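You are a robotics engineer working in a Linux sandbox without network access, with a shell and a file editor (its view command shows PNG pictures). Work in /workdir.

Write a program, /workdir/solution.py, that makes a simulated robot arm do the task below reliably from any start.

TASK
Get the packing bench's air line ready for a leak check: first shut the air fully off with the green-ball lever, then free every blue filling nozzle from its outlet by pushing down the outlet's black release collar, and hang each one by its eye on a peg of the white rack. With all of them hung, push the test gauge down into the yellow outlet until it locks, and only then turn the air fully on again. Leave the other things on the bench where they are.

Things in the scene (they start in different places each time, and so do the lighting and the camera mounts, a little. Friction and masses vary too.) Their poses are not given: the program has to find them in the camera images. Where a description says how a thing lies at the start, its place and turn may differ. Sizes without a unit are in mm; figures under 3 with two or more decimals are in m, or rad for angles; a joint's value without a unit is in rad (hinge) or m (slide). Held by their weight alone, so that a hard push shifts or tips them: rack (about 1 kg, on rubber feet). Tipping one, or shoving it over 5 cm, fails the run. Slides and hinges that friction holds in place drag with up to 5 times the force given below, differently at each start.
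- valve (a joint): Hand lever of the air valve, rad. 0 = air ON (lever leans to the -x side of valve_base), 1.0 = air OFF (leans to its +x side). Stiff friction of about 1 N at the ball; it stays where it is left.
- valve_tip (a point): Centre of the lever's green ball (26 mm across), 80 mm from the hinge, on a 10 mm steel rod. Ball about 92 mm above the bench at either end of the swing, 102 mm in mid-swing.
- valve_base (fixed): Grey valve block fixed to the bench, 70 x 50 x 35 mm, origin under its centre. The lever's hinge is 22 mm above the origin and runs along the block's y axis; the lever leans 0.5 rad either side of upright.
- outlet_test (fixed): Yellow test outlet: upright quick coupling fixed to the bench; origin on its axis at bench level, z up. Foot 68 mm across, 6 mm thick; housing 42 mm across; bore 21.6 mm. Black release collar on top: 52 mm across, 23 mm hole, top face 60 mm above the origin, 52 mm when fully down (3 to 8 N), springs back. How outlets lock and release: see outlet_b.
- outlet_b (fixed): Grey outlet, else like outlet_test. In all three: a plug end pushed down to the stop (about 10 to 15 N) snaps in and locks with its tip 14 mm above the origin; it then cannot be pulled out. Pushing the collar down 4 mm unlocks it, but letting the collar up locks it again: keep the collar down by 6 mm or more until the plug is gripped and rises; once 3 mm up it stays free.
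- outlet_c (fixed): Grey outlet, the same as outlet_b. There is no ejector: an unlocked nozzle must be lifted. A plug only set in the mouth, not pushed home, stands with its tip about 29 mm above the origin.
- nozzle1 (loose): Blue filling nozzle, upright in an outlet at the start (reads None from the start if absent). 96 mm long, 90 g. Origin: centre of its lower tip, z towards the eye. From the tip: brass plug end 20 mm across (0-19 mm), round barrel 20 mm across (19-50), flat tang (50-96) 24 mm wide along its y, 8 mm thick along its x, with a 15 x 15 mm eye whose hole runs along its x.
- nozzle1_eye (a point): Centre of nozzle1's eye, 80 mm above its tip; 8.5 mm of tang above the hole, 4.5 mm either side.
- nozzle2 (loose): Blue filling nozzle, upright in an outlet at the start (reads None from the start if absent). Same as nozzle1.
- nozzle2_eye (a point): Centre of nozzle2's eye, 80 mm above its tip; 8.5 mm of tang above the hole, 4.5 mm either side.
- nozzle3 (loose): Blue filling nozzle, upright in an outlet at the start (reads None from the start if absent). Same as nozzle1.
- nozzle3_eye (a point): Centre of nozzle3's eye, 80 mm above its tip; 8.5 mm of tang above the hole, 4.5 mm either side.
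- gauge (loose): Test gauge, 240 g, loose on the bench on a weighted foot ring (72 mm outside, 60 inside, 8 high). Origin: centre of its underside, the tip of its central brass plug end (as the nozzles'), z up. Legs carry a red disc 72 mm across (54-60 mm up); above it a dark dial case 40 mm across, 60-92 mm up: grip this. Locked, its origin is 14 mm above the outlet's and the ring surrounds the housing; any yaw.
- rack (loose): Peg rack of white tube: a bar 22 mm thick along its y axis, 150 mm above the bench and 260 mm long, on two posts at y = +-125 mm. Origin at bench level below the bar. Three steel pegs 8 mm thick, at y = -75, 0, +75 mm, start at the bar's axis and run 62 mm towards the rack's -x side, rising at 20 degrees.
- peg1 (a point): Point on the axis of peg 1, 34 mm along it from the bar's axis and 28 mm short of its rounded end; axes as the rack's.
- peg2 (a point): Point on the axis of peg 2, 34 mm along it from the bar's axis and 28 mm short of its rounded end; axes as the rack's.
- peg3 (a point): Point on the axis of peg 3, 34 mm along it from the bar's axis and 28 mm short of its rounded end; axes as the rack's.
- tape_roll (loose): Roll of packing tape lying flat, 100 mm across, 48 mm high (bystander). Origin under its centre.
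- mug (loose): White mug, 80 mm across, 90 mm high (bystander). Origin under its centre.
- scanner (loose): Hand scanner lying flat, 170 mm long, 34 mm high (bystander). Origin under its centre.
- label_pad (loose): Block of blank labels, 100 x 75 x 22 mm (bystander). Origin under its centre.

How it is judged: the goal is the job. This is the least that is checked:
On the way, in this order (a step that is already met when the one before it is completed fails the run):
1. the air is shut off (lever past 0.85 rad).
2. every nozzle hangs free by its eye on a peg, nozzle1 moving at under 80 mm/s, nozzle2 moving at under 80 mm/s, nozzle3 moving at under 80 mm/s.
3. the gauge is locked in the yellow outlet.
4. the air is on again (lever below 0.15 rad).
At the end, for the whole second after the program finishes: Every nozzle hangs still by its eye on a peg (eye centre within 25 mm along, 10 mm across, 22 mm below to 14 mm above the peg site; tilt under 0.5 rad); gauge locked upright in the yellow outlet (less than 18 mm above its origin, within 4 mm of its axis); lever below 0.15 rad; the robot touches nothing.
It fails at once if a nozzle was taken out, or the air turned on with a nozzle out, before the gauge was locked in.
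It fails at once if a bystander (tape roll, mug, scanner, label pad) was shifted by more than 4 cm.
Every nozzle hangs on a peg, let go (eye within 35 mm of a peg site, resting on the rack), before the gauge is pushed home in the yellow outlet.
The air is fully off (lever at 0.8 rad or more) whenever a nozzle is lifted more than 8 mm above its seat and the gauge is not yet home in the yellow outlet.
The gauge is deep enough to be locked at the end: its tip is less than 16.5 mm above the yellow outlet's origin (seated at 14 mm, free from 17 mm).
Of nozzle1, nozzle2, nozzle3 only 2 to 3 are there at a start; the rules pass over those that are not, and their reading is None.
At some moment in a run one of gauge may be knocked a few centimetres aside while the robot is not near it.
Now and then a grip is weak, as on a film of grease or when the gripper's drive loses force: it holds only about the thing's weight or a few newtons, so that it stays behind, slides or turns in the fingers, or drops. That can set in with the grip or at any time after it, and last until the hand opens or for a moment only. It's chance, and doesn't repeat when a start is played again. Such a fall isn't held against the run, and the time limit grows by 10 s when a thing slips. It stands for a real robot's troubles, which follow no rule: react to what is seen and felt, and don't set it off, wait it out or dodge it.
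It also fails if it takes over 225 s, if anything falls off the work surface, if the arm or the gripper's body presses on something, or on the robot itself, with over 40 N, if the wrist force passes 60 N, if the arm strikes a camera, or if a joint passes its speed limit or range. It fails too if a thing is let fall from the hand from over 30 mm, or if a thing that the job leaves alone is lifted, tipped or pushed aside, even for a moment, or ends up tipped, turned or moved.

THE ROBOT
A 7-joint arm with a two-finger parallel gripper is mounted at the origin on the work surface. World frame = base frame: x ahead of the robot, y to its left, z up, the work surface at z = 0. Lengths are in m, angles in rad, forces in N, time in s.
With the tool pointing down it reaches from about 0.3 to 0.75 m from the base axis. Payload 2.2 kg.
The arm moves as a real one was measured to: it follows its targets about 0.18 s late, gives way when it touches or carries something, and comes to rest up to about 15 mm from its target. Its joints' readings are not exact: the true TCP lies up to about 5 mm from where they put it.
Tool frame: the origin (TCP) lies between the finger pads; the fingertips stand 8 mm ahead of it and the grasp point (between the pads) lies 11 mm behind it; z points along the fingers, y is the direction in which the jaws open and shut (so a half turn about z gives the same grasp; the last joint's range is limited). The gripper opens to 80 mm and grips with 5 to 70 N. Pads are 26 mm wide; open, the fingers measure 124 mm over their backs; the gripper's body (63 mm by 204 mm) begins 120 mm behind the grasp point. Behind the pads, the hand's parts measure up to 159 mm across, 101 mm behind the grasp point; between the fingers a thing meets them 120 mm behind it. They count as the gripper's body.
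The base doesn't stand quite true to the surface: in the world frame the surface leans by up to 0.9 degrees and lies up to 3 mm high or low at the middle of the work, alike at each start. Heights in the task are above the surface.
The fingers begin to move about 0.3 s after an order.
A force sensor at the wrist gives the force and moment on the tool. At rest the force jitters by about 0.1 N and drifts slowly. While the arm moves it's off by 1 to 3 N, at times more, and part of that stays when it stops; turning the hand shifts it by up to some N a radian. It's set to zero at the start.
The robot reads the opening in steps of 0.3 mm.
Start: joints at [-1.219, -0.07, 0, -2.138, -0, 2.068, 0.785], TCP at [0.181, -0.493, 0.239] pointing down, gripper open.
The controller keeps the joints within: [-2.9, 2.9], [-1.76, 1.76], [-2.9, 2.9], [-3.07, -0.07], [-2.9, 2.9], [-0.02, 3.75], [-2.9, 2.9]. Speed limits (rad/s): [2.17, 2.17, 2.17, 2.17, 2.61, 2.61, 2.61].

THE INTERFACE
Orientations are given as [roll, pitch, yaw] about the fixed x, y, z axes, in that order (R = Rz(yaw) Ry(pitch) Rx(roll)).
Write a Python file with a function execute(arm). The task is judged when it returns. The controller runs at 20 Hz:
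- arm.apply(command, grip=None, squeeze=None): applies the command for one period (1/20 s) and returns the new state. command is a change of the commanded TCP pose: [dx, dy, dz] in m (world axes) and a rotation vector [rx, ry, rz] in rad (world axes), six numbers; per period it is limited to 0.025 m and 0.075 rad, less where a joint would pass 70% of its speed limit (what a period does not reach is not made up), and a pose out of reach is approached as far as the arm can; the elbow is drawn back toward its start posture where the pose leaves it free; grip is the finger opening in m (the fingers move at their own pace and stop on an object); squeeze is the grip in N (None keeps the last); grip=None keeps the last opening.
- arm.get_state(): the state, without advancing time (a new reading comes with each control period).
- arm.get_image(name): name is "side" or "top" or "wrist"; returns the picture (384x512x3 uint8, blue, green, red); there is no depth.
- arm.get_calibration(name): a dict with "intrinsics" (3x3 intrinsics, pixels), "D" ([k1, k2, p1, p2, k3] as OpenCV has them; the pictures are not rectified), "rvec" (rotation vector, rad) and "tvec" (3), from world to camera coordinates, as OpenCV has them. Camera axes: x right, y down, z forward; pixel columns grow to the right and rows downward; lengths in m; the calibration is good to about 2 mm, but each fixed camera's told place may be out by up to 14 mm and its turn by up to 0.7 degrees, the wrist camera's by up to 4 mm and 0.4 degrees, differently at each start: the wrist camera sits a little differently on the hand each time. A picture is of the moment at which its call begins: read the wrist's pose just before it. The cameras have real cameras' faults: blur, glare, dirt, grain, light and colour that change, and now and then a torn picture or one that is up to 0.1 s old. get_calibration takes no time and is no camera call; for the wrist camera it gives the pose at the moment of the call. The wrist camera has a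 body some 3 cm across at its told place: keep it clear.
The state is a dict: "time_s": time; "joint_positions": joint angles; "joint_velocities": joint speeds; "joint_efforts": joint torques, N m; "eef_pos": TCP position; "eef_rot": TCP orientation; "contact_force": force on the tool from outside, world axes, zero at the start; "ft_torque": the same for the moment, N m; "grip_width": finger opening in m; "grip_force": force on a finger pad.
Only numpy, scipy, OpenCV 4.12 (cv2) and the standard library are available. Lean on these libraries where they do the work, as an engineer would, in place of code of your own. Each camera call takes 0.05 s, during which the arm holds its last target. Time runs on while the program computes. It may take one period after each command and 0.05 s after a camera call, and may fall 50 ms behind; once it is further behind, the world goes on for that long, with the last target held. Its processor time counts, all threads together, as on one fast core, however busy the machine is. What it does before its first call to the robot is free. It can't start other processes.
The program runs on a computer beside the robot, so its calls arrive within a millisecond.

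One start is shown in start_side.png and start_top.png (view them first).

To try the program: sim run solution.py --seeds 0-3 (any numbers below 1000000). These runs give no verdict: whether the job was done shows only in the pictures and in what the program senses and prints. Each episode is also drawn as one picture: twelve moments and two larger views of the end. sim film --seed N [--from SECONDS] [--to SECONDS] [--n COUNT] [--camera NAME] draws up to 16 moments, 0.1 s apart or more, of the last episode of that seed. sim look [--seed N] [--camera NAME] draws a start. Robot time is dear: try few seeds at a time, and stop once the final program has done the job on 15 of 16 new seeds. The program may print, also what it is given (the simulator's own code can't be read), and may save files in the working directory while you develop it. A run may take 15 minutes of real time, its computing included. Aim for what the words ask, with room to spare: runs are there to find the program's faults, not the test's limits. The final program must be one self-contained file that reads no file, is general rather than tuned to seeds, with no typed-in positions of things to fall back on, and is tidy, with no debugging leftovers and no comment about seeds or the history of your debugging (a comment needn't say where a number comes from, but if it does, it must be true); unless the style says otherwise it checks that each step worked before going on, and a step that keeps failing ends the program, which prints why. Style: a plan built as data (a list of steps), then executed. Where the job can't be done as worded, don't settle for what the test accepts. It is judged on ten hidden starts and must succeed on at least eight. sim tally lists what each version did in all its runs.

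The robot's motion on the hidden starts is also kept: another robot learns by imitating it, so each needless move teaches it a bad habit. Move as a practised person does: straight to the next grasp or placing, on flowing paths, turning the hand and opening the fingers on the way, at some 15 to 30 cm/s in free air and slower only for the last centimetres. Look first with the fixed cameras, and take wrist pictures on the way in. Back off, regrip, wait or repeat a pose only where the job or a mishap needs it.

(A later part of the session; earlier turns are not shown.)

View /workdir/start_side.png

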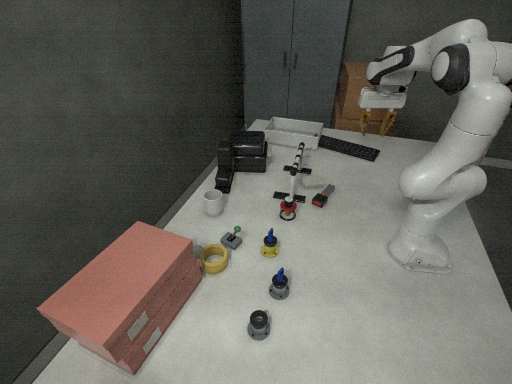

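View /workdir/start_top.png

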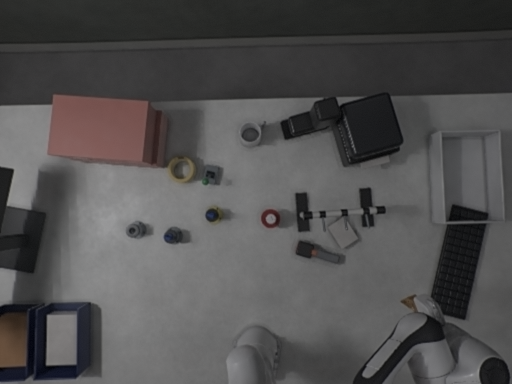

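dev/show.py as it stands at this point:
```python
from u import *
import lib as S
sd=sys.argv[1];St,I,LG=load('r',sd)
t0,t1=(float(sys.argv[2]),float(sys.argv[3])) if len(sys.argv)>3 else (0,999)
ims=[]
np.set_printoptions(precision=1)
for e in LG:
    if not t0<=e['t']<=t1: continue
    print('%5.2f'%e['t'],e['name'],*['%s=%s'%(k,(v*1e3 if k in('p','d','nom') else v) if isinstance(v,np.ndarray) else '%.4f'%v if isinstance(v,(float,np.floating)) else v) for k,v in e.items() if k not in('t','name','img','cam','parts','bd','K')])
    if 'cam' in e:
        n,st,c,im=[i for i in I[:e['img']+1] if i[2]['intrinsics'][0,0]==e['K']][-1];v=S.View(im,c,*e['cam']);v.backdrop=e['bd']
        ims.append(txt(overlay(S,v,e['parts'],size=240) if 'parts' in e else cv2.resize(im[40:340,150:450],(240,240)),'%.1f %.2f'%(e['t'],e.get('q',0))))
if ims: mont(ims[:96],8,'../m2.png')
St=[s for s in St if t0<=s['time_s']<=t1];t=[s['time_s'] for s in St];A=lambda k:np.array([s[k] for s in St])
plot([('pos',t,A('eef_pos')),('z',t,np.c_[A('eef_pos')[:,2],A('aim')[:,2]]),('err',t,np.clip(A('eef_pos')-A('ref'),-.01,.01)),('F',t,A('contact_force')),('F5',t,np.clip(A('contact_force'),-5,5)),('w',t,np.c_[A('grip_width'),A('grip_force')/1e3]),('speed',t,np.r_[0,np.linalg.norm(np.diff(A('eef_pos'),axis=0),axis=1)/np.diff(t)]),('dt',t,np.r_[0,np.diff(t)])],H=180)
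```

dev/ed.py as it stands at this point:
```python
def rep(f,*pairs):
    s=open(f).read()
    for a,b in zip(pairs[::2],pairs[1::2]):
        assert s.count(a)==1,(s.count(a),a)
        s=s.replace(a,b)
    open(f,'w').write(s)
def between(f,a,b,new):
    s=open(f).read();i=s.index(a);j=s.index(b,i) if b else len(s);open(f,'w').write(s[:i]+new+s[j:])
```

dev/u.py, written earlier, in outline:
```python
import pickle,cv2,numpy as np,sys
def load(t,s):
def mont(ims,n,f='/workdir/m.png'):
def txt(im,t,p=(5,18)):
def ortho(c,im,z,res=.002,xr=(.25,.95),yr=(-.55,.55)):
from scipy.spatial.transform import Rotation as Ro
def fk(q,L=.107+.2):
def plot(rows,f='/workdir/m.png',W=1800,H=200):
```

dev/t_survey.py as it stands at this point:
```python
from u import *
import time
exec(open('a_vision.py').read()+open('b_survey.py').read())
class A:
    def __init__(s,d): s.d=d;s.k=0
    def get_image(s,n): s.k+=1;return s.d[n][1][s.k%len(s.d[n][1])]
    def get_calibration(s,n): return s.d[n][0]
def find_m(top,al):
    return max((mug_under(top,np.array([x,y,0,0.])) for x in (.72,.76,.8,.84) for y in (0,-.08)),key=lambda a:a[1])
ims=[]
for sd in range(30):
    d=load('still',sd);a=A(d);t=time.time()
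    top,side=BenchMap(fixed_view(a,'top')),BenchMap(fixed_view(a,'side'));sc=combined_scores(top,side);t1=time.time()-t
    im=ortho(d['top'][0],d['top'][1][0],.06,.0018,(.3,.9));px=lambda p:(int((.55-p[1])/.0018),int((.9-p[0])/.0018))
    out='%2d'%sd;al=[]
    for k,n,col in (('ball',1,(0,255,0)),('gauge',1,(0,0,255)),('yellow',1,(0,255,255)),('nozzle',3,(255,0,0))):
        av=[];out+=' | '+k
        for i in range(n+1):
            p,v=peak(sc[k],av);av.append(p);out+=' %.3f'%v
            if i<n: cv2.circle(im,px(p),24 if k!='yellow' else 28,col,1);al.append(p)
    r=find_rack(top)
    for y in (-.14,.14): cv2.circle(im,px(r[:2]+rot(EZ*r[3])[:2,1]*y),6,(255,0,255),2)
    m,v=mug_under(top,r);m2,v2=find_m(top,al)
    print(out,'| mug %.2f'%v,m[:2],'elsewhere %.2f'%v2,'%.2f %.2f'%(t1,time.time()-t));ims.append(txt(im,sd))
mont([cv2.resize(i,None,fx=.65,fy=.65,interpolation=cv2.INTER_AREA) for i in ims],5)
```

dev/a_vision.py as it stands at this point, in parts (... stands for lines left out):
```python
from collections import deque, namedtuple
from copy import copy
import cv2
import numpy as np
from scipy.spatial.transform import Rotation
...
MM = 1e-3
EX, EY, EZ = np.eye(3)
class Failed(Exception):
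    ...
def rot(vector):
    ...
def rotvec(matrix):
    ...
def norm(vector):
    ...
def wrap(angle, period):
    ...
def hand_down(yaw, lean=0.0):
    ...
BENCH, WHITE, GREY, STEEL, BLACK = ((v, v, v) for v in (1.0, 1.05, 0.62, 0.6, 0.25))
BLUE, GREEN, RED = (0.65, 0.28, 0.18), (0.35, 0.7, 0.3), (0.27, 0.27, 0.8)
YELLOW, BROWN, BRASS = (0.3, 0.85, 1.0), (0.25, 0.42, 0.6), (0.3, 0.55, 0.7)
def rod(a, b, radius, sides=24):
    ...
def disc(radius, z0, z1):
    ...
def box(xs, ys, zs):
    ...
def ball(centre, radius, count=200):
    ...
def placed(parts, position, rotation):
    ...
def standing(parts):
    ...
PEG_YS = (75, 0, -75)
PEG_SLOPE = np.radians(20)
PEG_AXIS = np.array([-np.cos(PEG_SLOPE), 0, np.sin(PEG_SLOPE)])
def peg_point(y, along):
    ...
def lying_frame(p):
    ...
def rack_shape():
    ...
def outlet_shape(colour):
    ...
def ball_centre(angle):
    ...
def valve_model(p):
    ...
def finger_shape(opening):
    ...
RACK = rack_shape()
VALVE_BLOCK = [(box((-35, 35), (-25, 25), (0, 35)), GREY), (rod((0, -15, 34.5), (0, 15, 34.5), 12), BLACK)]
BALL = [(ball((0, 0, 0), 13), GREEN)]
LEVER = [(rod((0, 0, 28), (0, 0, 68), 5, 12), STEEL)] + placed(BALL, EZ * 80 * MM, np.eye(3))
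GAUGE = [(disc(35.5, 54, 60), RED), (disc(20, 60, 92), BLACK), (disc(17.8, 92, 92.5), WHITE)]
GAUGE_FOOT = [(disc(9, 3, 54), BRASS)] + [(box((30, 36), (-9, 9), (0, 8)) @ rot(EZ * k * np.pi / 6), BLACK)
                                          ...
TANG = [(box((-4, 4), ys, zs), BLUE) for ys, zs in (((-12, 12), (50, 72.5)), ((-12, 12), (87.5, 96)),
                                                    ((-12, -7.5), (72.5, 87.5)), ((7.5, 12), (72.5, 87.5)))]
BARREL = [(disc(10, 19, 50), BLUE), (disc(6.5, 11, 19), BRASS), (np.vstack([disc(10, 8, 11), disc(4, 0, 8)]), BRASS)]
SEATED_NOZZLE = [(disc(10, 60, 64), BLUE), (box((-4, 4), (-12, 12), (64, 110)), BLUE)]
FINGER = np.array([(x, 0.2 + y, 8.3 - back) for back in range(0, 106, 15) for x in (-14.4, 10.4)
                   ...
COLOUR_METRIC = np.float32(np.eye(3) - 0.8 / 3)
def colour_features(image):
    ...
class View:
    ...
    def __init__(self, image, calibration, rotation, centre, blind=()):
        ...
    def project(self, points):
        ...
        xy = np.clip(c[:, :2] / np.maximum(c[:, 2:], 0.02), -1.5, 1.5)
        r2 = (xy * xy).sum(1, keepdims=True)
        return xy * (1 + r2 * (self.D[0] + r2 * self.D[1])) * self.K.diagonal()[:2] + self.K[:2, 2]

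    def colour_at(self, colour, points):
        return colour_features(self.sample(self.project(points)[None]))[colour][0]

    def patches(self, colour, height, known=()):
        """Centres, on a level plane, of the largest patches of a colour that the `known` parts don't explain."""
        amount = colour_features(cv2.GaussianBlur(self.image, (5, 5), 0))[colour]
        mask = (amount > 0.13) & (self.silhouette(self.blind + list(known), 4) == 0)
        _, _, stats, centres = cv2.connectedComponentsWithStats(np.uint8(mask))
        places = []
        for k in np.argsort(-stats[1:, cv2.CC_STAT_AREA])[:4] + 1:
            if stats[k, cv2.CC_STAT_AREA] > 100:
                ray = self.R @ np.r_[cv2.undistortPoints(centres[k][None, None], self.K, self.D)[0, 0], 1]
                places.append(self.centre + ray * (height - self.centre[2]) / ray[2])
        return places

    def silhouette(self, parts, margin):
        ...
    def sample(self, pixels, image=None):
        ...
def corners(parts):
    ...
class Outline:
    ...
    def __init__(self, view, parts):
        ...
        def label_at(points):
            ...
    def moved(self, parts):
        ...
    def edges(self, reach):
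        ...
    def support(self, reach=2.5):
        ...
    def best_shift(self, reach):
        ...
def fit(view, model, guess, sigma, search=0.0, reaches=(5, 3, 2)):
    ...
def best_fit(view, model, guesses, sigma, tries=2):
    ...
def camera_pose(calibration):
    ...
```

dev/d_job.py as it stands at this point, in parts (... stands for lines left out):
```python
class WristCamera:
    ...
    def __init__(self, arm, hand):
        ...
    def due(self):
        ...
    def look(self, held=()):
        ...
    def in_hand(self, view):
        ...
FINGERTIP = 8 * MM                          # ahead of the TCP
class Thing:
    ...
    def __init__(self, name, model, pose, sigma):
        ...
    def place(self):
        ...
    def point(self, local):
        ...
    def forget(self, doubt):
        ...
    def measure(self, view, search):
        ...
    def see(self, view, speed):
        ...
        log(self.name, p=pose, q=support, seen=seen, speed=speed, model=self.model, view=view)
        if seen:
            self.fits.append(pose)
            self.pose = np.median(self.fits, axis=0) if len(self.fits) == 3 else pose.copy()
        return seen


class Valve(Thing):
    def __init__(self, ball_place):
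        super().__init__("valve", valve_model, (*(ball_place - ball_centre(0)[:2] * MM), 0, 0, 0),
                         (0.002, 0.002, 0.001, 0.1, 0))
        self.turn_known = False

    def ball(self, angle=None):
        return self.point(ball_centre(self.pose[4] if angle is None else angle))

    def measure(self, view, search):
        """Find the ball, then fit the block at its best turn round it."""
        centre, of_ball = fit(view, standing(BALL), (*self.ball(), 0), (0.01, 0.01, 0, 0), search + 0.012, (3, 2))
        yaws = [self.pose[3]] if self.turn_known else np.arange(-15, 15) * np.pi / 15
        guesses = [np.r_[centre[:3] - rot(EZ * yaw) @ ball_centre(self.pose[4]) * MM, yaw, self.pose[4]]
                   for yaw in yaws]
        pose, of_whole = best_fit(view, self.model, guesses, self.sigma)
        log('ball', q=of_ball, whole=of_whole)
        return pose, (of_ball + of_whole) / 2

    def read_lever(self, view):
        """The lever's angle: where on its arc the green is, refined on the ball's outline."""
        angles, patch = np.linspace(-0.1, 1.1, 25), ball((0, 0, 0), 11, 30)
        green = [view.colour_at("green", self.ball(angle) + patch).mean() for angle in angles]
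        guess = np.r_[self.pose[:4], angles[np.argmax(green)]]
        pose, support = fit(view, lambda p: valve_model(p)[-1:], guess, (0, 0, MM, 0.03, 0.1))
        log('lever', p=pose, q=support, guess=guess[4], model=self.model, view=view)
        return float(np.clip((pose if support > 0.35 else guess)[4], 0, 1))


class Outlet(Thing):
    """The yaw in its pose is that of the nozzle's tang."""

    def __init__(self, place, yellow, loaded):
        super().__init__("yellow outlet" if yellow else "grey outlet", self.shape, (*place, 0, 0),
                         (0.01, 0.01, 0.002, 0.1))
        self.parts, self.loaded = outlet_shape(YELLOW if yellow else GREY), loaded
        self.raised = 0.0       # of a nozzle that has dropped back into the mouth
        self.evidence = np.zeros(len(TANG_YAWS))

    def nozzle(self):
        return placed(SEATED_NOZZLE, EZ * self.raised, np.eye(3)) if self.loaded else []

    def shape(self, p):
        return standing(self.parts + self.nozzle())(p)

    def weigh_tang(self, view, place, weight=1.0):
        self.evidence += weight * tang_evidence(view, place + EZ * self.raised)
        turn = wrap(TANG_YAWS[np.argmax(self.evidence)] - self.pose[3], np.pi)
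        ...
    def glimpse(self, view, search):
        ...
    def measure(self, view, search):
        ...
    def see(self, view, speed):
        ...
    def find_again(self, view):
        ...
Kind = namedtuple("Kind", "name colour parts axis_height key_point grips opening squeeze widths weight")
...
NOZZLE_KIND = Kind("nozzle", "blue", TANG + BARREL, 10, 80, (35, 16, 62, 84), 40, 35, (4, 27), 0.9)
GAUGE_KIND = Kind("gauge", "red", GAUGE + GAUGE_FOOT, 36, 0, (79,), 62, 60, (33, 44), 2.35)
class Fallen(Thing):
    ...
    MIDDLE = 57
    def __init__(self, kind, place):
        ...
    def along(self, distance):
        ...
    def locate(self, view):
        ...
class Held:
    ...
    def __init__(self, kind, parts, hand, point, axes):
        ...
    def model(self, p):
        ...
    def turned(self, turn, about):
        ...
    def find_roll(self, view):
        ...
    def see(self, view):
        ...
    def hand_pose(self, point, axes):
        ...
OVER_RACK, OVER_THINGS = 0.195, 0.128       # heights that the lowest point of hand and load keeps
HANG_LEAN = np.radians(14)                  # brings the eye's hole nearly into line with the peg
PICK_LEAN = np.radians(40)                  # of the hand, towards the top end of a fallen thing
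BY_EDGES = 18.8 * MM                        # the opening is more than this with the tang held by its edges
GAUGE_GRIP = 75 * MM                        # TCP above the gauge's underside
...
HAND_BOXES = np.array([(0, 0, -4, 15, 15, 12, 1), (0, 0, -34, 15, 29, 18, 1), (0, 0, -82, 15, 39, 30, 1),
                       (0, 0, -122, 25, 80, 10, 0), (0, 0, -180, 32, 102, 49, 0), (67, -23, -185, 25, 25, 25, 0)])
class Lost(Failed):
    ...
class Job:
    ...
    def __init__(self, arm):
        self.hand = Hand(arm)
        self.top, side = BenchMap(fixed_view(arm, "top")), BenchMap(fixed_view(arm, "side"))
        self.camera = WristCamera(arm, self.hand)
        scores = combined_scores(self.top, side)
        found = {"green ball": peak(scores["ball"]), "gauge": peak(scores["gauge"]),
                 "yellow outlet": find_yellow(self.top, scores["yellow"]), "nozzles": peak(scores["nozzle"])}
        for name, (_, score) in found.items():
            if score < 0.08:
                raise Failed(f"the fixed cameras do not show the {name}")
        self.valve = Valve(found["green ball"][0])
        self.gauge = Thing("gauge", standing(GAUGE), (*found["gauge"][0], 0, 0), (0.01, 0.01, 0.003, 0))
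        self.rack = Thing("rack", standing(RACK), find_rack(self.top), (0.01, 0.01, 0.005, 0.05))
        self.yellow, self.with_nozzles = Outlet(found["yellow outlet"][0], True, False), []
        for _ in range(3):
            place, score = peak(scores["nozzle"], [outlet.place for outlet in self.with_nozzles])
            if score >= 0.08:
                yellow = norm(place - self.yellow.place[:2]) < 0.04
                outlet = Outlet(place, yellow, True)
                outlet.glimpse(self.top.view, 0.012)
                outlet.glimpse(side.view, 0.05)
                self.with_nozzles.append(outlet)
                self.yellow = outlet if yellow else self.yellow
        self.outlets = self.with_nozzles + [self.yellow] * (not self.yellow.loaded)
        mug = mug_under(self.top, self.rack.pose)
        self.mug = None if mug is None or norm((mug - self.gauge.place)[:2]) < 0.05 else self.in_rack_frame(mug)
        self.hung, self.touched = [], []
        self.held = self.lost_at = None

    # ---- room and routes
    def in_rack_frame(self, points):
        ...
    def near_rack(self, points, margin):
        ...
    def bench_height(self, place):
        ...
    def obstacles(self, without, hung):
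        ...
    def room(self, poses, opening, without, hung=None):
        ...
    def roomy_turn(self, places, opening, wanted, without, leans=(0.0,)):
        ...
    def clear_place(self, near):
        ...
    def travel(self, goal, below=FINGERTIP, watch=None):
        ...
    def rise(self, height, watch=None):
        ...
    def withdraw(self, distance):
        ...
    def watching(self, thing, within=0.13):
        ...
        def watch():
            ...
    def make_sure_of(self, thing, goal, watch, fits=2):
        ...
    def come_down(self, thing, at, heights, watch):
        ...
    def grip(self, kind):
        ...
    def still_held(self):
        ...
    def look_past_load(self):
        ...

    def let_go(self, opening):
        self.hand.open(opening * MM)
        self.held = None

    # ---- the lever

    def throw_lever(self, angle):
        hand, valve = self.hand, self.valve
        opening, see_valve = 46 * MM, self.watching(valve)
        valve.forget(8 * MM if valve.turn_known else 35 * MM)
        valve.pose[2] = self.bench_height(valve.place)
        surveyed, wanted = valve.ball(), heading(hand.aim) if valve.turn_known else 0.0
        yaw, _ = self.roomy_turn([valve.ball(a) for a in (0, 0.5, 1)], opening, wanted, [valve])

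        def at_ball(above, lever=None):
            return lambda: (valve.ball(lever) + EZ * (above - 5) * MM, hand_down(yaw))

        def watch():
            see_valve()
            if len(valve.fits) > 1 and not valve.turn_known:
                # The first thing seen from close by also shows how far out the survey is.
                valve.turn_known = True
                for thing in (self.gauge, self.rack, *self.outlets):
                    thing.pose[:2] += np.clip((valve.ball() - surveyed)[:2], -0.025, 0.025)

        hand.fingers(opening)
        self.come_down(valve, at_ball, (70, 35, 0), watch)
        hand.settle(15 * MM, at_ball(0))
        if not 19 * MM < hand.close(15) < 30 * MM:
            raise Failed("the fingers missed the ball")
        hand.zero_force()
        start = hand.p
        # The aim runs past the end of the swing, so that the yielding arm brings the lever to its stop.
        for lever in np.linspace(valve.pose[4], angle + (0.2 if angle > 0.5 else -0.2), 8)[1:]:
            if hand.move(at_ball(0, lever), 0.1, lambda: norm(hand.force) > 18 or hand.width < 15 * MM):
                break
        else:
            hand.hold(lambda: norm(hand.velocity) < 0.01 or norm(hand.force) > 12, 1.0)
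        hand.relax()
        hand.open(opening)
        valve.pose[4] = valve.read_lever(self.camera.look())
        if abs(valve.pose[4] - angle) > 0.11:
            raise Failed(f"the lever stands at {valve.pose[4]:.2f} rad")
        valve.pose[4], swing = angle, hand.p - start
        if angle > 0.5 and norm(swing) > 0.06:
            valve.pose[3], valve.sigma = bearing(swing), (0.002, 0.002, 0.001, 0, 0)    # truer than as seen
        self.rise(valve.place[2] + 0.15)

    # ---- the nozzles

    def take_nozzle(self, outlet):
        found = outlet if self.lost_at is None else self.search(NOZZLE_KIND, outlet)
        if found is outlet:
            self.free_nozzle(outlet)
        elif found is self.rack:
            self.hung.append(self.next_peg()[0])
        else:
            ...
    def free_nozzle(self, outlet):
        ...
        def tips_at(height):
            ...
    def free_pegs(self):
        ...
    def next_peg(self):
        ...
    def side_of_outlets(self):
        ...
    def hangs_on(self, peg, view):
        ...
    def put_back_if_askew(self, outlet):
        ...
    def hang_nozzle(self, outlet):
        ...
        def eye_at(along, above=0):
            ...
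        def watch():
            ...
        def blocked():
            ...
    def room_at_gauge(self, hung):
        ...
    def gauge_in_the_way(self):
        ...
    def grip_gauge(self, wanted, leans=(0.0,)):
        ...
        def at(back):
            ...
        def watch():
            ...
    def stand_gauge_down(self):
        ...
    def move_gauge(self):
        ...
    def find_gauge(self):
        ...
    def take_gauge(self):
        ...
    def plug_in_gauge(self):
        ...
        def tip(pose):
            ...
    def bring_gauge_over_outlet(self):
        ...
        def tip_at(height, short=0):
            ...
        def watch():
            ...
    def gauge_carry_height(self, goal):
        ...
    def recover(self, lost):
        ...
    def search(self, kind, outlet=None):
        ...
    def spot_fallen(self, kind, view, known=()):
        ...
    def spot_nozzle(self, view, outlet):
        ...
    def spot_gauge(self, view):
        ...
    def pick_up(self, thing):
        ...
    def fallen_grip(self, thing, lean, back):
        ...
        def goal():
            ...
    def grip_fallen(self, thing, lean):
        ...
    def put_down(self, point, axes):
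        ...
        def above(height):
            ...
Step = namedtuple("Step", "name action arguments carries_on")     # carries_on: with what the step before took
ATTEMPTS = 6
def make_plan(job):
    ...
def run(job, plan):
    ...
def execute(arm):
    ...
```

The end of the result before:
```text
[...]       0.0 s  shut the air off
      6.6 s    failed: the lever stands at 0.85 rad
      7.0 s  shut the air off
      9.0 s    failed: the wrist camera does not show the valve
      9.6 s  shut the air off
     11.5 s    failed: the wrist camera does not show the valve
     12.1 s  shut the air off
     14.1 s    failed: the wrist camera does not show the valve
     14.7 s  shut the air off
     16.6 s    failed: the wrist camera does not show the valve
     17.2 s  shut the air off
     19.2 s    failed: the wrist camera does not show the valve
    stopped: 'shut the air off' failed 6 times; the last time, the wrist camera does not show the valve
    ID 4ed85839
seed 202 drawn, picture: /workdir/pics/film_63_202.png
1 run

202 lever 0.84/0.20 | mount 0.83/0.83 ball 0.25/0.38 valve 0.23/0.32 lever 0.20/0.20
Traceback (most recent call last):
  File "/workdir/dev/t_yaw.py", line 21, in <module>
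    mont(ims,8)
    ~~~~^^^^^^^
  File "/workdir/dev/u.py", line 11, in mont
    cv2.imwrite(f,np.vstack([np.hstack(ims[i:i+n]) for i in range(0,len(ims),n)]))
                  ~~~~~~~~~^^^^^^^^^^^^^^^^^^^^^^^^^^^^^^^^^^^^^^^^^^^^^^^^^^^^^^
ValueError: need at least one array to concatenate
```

```bash
cd /workdir/dev; python3 show.py 202 0 12 | grep -v ball | cut -c1-130
```

View /workdir/m2.png

View /workdir/m.png

```text
 0.40 mount p=[-2.2 -0.9  1.8 -0.3  0.3  0.4] q=0.8262
 0.48 yellow v=[562.5  35.4  17. ]
 0.56 turn o=(np.float64(0.034158602026059526), 0.0) room=0.0436
 3.46 valve p=[ 683.1   83.    -0.3 -196.4    0. ] q=0.5078 seen=True speed=0.2603
 3.76 valve p=[ 684.1   81.9   -0.5 -224.6    0. ] q=0.5625 seen=True speed=0.2335
 3.96 valve p=[ 683.    81.    -1.2 -227.1    0. ] q=0.5896 seen=True speed=0.1419
 4.16 valve p=[ 682.2   81.6   -1.5 -214.3    0. ] q=0.6011 seen=True speed=0.0757
 6.61 lever p=[ 683.    81.6   -1.1 -231.2  835.5] q=0.1987 guess=0.8500
 7.01 turn o=(np.float64(0.038701275702021865), 0.0) room=0.0422
 7.11 valve p=[ 686.    98.4   -1.1 -194.4  850. ] q=0.4465 seen=False speed=0.1580
 7.31 valve p=[ 666.3   44.5   -1.3 -204.3  850. ] q=0.0709 seen=False speed=0.1733
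 7.51 valve p=[ 701.    88.6   -1.1 -183.1  850. ] q=0.3459 seen=False speed=0.0685
 7.71 valve p=[ 687.7   82.3   -1.  -259.9  850. ] q=0.3549 seen=False speed=0.1014
 7.91 valve p=[ 701.9   90.5   -1.4 -195.3  850. ] q=0.3090 seen=False speed=0.0176
 8.11 valve p=[ 701.6   90.4   -1.2 -197.5  850. ] q=0.3022 seen=False speed=0.0033
 8.31 valve p=[ 677.5   80.6   -1.3 -232.6  850. ] q=0.3420 seen=False speed=0.0023
 8.51 valve p=[ 705.3   89.6   -1.2 -199.4  850. ] q=0.2878 seen=False speed=0.0006
 8.71 valve p=[ 701.5   90.4   -1.2 -196.   850. ] q=0.3229 seen=False speed=0.0023
 8.91 valve p=[ 677.4   81.    -1.4 -231.1  850. ] q=0.3715 seen=False speed=0.0085
 9.56 turn o=(np.float64(0.038701275702021865), 0.0) room=0.0422
 9.66 valve p=[ 702.1   90.2   -1.1 -201.4  850. ] q=0.2948 seen=False speed=0.0478
 9.86 valve p=[ 699.5   88.8   -1.2 -221.5  850. ] q=0.3306 seen=False speed=0.1040
10.06 valve p=[ 700.    89.    -1.2 -167.2  850. ] q=0.3702 seen=False speed=0.0580
10.26 valve p=[ 677.5   81.3   -1.3 -229.7  850. ] q=0.3556 seen=False speed=0.1085
10.46 valve p=[ 683.7   94.2   -1.2 -192.6  850. ] q=0.3534 seen=False speed=0.0168
10.66 valve p=[ 702.    90.    -1.1 -210.9  850. ] q=0.2727 seen=False speed=0.0119
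10.86 valve p=[ 677.    80.9   -1.3 -223.7  850. ] q=0.3677 seen=False speed=0.0014
11.06 valve p=[ 701.1   90.4   -1.  -197.7  850. ] q=0.3182 seen=False speed=0.0018
11.26 valve p=[ 677.5   81.    -1.2 -234.4  850. ] q=0.3030 seen=False speed=0.0024
11.46 valve p=[ 677.9   80.9   -1.2 -237.4  850. ] q=0.3143 seen=False speed=0.0003
```

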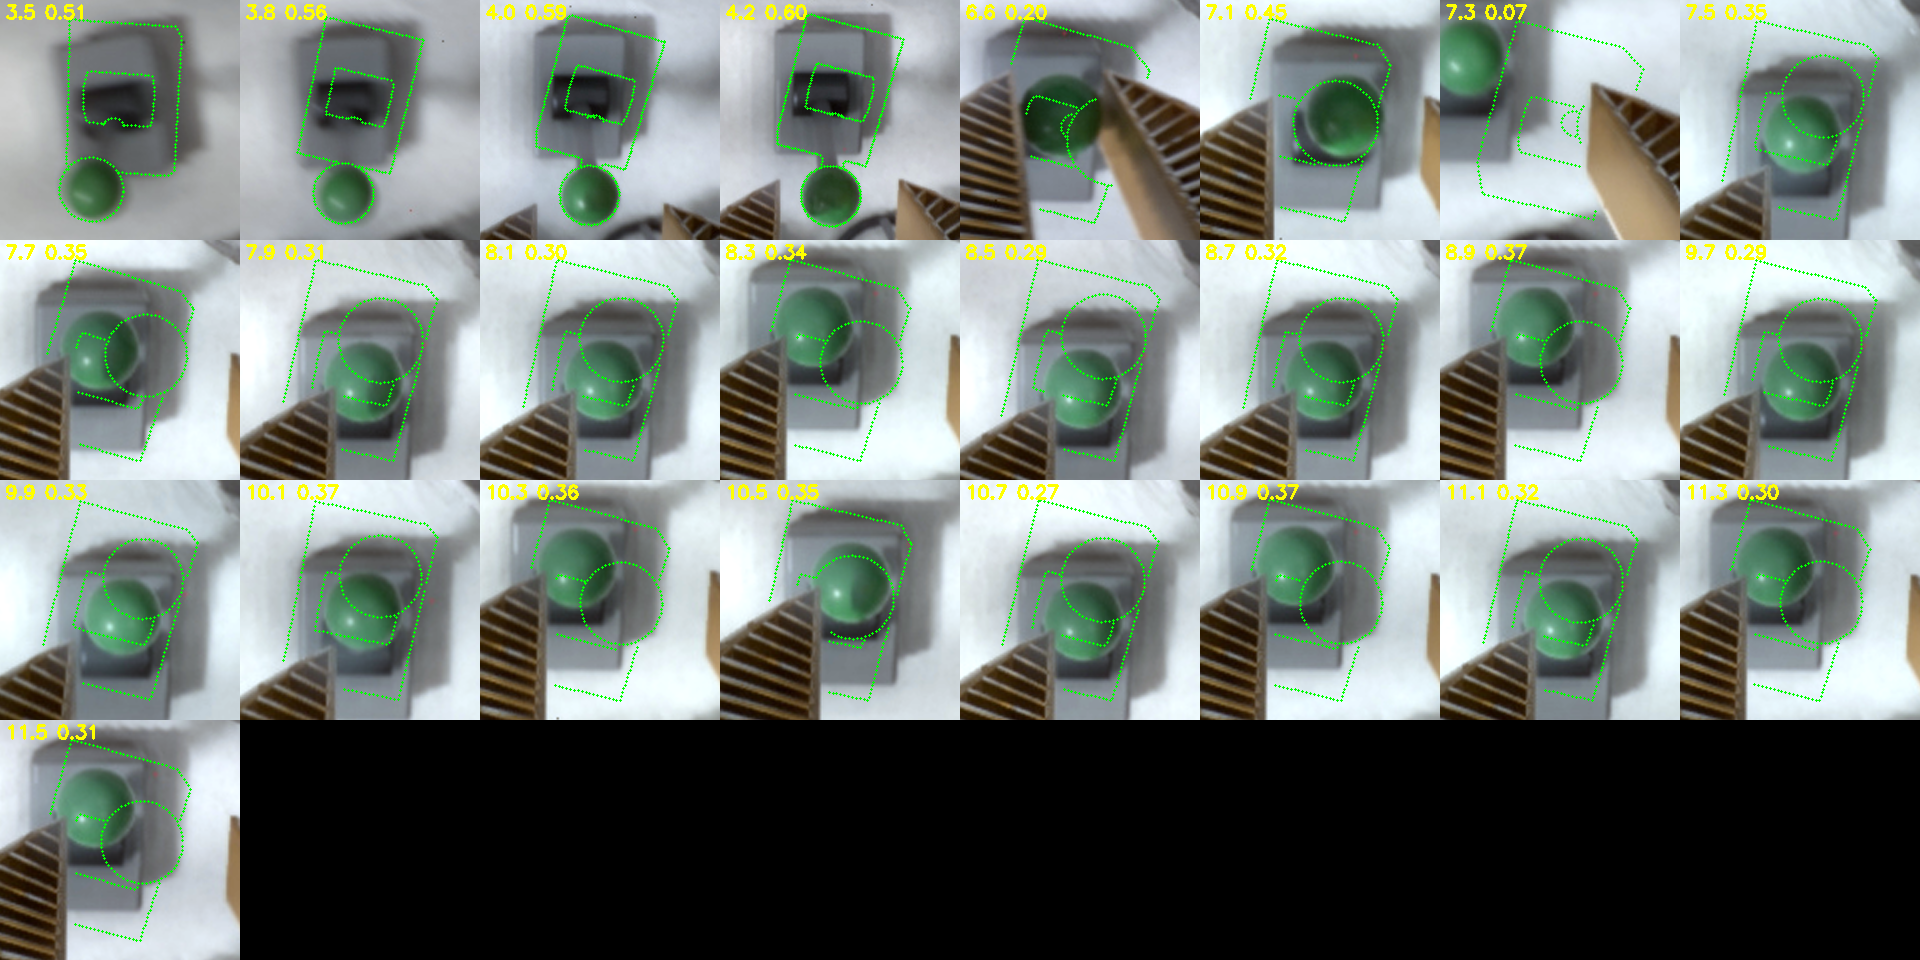

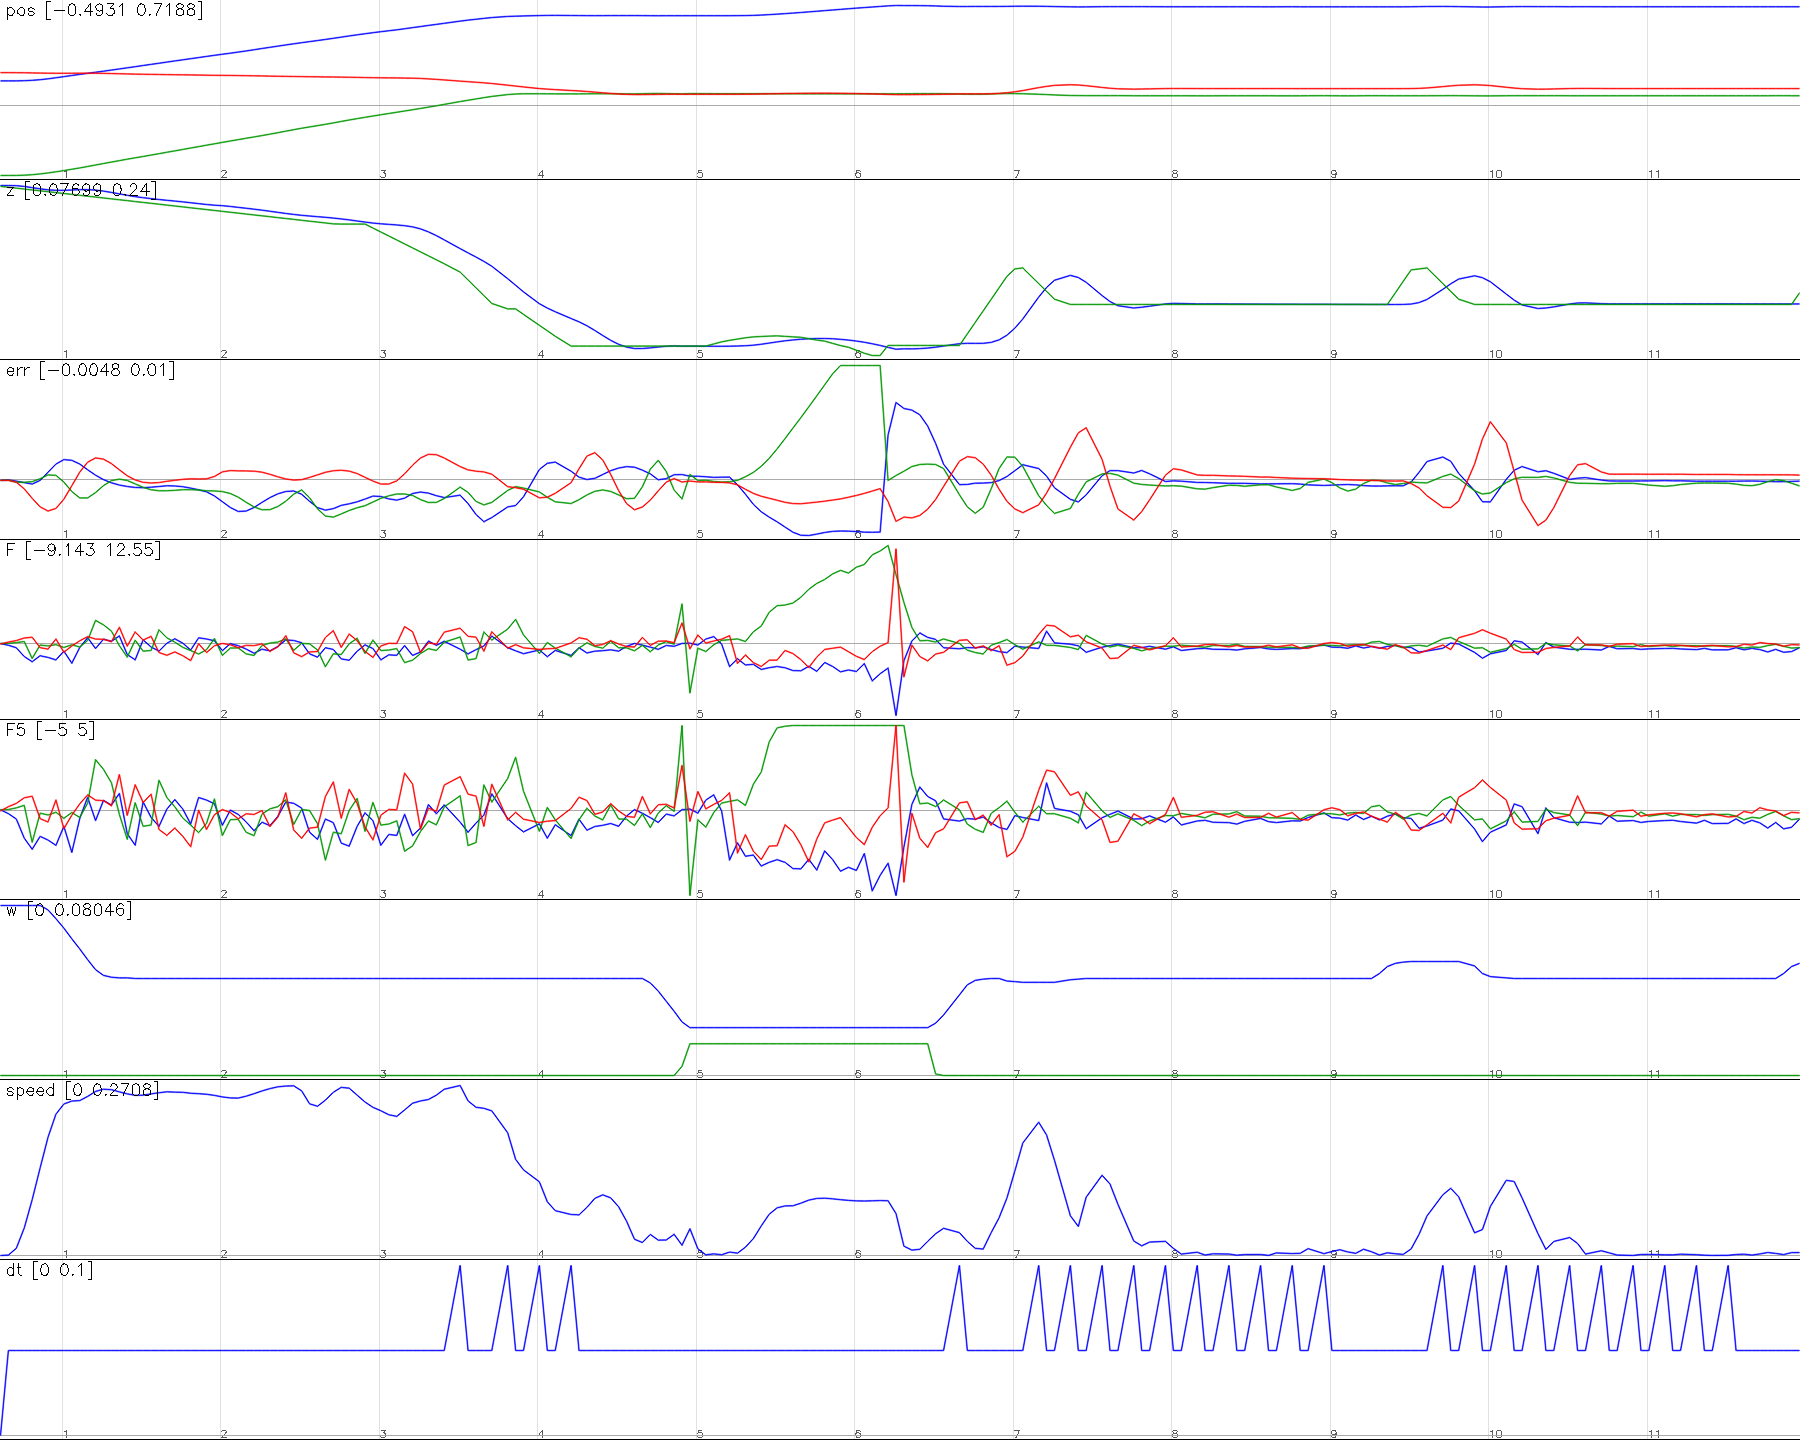

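```bash
cd /workdir/dev; python3 - <<'E'
from ed import *
rep('a_vision.py','''    def patches(self''','''    def green_only(self):
        """The same view with all that is not green turned to the bench's colour."""
        view, (b, g, r) = copy(self), cv2.split(self.image)
        amount = np.clip((g - np.maximum(b, r)) / (g + 0.1) * 4 - 0.2, 0, 1)
        view.image = cv2.merge([1 + (channel - 1) * amount for channel in GREEN])
        return view

    def patches(self''')
f='d_job.py'
between(f,'class Valve(Thing)','class Outlet(Thing)','''class Valve(Thing):
    YAWS = np.arange(-45, 45) * np.pi / 45
    TOP = np.vstack([box((-30, 0, 30), (-20, 20), (35,)), box((-6, 0, 6), (-12, -6, 6, 12), (45,))])

    def __init__(self, ball_place):
        super().__init__("valve", valve_model, (*(ball_place - ball_centre(0)[:2] * MM), 0, 0, 0),
                         (0.002, 0.002, 0.001, 0.1, 0))
        self.turn_known = False

    def ball(self, angle=None):
        return self.point(ball_centre(self.pose[4] if angle is None else angle))

    def round_ball(self, centre, yaw):
        return np.r_[centre - rot(EZ * yaw) @ ball_centre(self.pose[4]) * MM, yaw, self.pose[4]]

    def set_turn(self, yaw):
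        """The yaw as the lever's swing has shown it, which is truer than as seen."""
        self.pose, self.sigma = self.round_ball(self.ball(), yaw), (*self.sigma[:3], 0, 0)
        self.turn_known = True

    def measure(self, view, search):
        """Find the ball, then fit the block at those turns round it that lay its top on something dark."""
        centre, of_ball = fit(view.green_only(), standing(BALL), (*self.ball(), 0), (0.01, 0.01, 0, 0),
                              search + 0.015, (3, 2))
        guesses = [self.round_ball(centre[:3], yaw) for yaw in ([self.pose[3]] if self.turn_known else self.YAWS)]
        tops = np.vstack([self.TOP @ rot(-EZ * guess[3]) + guess[:3] for guess in guesses])
        darkest = np.argsort(-view.colour_at("black", tops).reshape(len(guesses), -1).mean(1))[:12]
        pose, of_whole = best_fit(view, self.model, [guesses[k] for k in darkest], self.sigma)
        log('ball', q=of_ball, whole=of_whole)
        return pose, (of_ball + of_whole) / 2

    def read_lever(self, view):
        """The lever's angle: where on its arc the green is, refined on the ball's outline."""
        view, angles, patch = view.green_only(), np.linspace(-0.1, 1.1, 25), ball((0, 0, 0), 13, 60)
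        green = view.colour_at("green", np.vstack([self.ball(angle) + patch for angle in angles]))
        guess = np.r_[self.pose[:4], angles[np.argmax(green.reshape(len(angles), -1).mean(1))]]
        pose, support = fit(view, lambda p: valve_model(p)[-1:], guess, (0, 0, MM, 0.03, 0.1))
        log('lever', p=pose, q=support, guess=guess[4], model=self.model, view=view)
        return float(np.clip((pose if support > 0.35 else guess)[4], 0, 1))


''')
between(f,'    def throw_lever','    # ---- the nozzles','''    def throw_lever(self, angle):
        hand, valve = self.hand, self.valve
        opening, see_valve, sense = 46 * MM, self.watching(valve), np.sign(angle - 0.5)
        valve.forget(8 * MM if self.survey_checked else 35 * MM)
        valve.pose[2] = self.bench_height(valve.place)
        surveyed, wanted = valve.ball(), heading(hand.aim) if self.survey_checked else 0.0
        yaw, _ = self.roomy_turn([valve.ball(a) for a in (0, 0.5, 1)], opening, wanted, [valve])

        def at_ball(above, lever=None):
            return lambda: (valve.ball(lever) + EZ * (above - 5) * MM, hand_down(yaw))

        def watch():
            see_valve()
            if len(valve.fits) > 1 and not self.survey_checked:
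                # The first thing seen from close by also shows how far out the survey is.
                self.survey_checked = True
                for thing in (self.gauge, self.rack, *self.outlets):
                    thing.pose[:2] += np.clip((valve.ball() - surveyed)[:2], -0.025, 0.025)

        def stuck_or_lost():
            return norm(hand.force) > 18 or hand.width < 15 * MM

        hand.fingers(opening)
        self.come_down(valve, at_ball, (70, 35, 0), watch)
        hand.settle(15 * MM, at_ball(0))
        if not 19 * MM < hand.close(15) < 30 * MM:
            raise Failed("the fingers missed the ball")
        hand.zero_force()
        start = hand.p
        # The aim runs past the end of the swing, so that the yielding arm brings the lever to its stop.
        for lever in np.linspace(valve.pose[4], angle + 0.2 * sense, 8)[1:]:
            if hand.move(at_ball(0, lever), 0.1, stuck_or_lost):
                break
        else:
            hand.hold(lambda: norm(hand.velocity) < 0.01, 1.0, watch=stuck_or_lost)
        hand.relax()
        if norm(hand.p - start) > 0.05 and hand.width > 15 * MM:
            valve.set_turn(bearing(sense * (hand.p - start)))
        hand.open(opening)
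        valve.pose[4] = valve.read_lever(self.camera.look())
        if abs(valve.pose[4] - angle) > 0.11:
            raise Failed(f"the lever stands at {valve.pose[4]:.2f} rad")
        valve.pose[4] = angle
        self.rise(valve.place[2] + 0.15)

''')
rep(f,'        self.held = self.lost_at = None\n','        self.held = self.lost_at = None\n        self.survey_checked = False\n')
E
cat a_vision.py b_survey.py c_motion.py d_job.py > lib.py; cat > t_v2.py <<'E'
from u import *
import lib as S,time
from lib import *
out=[];S.log=lambda n,**k: out.append(k)
ims=[];T=[]
for sd in (202,100,101,103,20,21,22,23,4,7,14,19):
    St,I,LG=load('r',sd);t=np.array([s['time_s'] for s in St]);A=lambda k:np.array([s[k] for s in St]);P=A('eef_pos')
    E=[e for e in LG if e['name'] in('valve','lever')];first=[e for e in E if e['name']=='valve' and e['seen']][0]
    V=Valve((first['p'][:3]+rot(EZ*first['p'][3])@ball_centre(0)*MM)[:2]+[.008,-.006]);line=''
    for e in E[:22]:
        n,st,c,im=I[e['img']];v=View(im,c,*e['cam'])
        if e['name']=='valve':
            t0=time.time();s=V.see(v,e['speed']);T.append(time.time()-t0);line+=' %.2f(%d/%d)%s'%(out[-1]['p'][3],out[-2]['q']*100,out[-2]['whole']*100,'' if s else 'x');lv=v
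        else:
            if e['t']<10: ims.append(txt(overlay(S,lv,valve_model(V.pose),size=240),sd))
            m=(t>e['t']-2.5)&(t<e['t']-.3)&(A('grip_force')>5);d=P[m][-1]-P[m][0];d*=np.sign(d[0])
            if norm(d)>.05: V.set_turn(bearing(d))
            a=V.read_lever(v);print(sd,line,'| swing %.2f lever %.2f q %.2f'%(bearing(d),a,out[-1]['q']));line='';V.pose[4]=round(a) if abs(a-round(a))<.11 else a;V.forget(.008)
    if line: print(sd,line)
print(np.percentile(T,[50,90]));mont(ims,7)
E
python3 t_v2.py
```

View /workdir/m.png

```text
202  -0.09(42/40)x 0.02(29/53)x 0.03(41/51) 0.03(39/54) | swing -0.02 lever 0.92 q 0.41
202  -0.02(51/35)x -0.02(45/44) -0.02(46/44) -0.02(49/45) -0.02(57/46) -0.02(56/43) -0.02(55/45) -0.02(53/44) -0.02(36/44)x -0.02(54/43) -0.02(56/45) -0.02(56/46) -0.02(46/46) -0.02(63/45) -0.02(57/45) -0.02(56/48) -0.02(40/45)x
100  0.11(39/43)x 0.12(34/47)x 0.20(27/53)x 0.21(37/56) 0.21(39/58) | swing 0.21 lever 0.99 q 0.47
100  0.21(36/45)x 0.21(21/39)x 0.21(38/43)x 0.21(37/57) 0.21(45/61) | swing 0.22 lever 0.00 q 0.49
101  -0.42(37/50)x -0.46(42/52) -0.45(45/51) -0.35(38/55) | swing -0.48 lever 0.96 q 0.47
101  -0.48(94/44) -0.48(50/43) -0.48(38/44)x -0.48(43/45)x -0.48(43/45)x | swing -0.49 lever 0.00 q 0.47
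103  0.27(42/37)x 0.45(44/40)x 0.57(47/45) 0.59(48/47) | swing 0.54 lever 0.94 q 0.36
103  0.54(53/46) 0.54(39/41)x 0.54(34/39)x 0.54(57/45) 0.54(57/44) 0.54(49/45) | swing 0.58 lever 0.04 q 0.40
20  -0.04(52/46) 0.04(62/58) 0.03(50/53) 0.03(52/59) 0.03(50/59) | swing -0.02 lever 0.93 q 0.46
21  -0.08(42/51) -0.04(43/54) 0.03(41/62) 0.03(47/64) | swing 0.01 lever 1.00 q 0.50
21  0.01(58/57) 0.01(28/63) 0.01(39/58) 0.01(45/56) 0.01(40/57) | swing 0.02 lever 0.00 q 0.22
22  -0.43(42/42)x -0.45(43/40)x -0.35(56/43) -0.35(50/44) | swing -0.39 lever 0.98 q 0.48
22  -0.39(0/34)x -0.39(96/61) -0.39(63/58) -0.39(60/62) -0.39(56/57) | swing -0.40 lever 0.00 q 0.55
23  0.17(43/48) 0.19(48/51) 0.20(48/54) 0.20(44/58) | swing 0.13 lever 0.55 q 0.24
23  0.21(31/39)x 0.10(45/41)x 0.12(51/43) 0.13(51/45) 0.12(52/47) | swing 0.13 lever 0.93 q 0.46
4  0.01(38/49)x 0.04(42/57) 0.07(34/52)x 0.09(41/52) 0.08(44/52) | swing 0.01 lever 0.99 q 0.47
4  0.01(0/43)x 0.01(91/31) 0.01(47/40)x 0.01(45/39)x 0.01(43/45)x 0.01(43/51) | swing 0.02 lever 0.01 q 0.55
7  -0.32(49/39)x -0.39(51/39) -0.27(53/49) -0.26(54/57) -0.25(53/60) | swing -0.31 lever 0.93 q 0.45
7  -0.31(0/34)x -0.31(50/52) -0.31(44/54) -0.31(52/52) -0.31(54/57) -0.31(55/61) | swing -0.29 lever 0.00 q 0.57
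14  0.27(63/45) 0.28(54/48) 0.30(50/50) 0.31(48/56) | swing 0.28 lever 0.94 q 0.56
14  0.28(67/41) 0.28(33/54)x 0.28(38/39)x 0.28(54/42) 0.28(50/43) 0.28(51/48) | swing 0.28 lever 0.00 q 0.67
19  -0.35(52/51) -0.24(55/50) -0.23(50/58) -0.24(44/61) -0.23(45/59) | swing -0.28 lever 0.95 q 0.51
19  -0.28(18/19)x -0.28(63/44) -0.28(56/52) -0.28(62/46) -0.28(61/42) | swing -0.26 lever 0.05 q 0.72
[0.065  0.1546]
```

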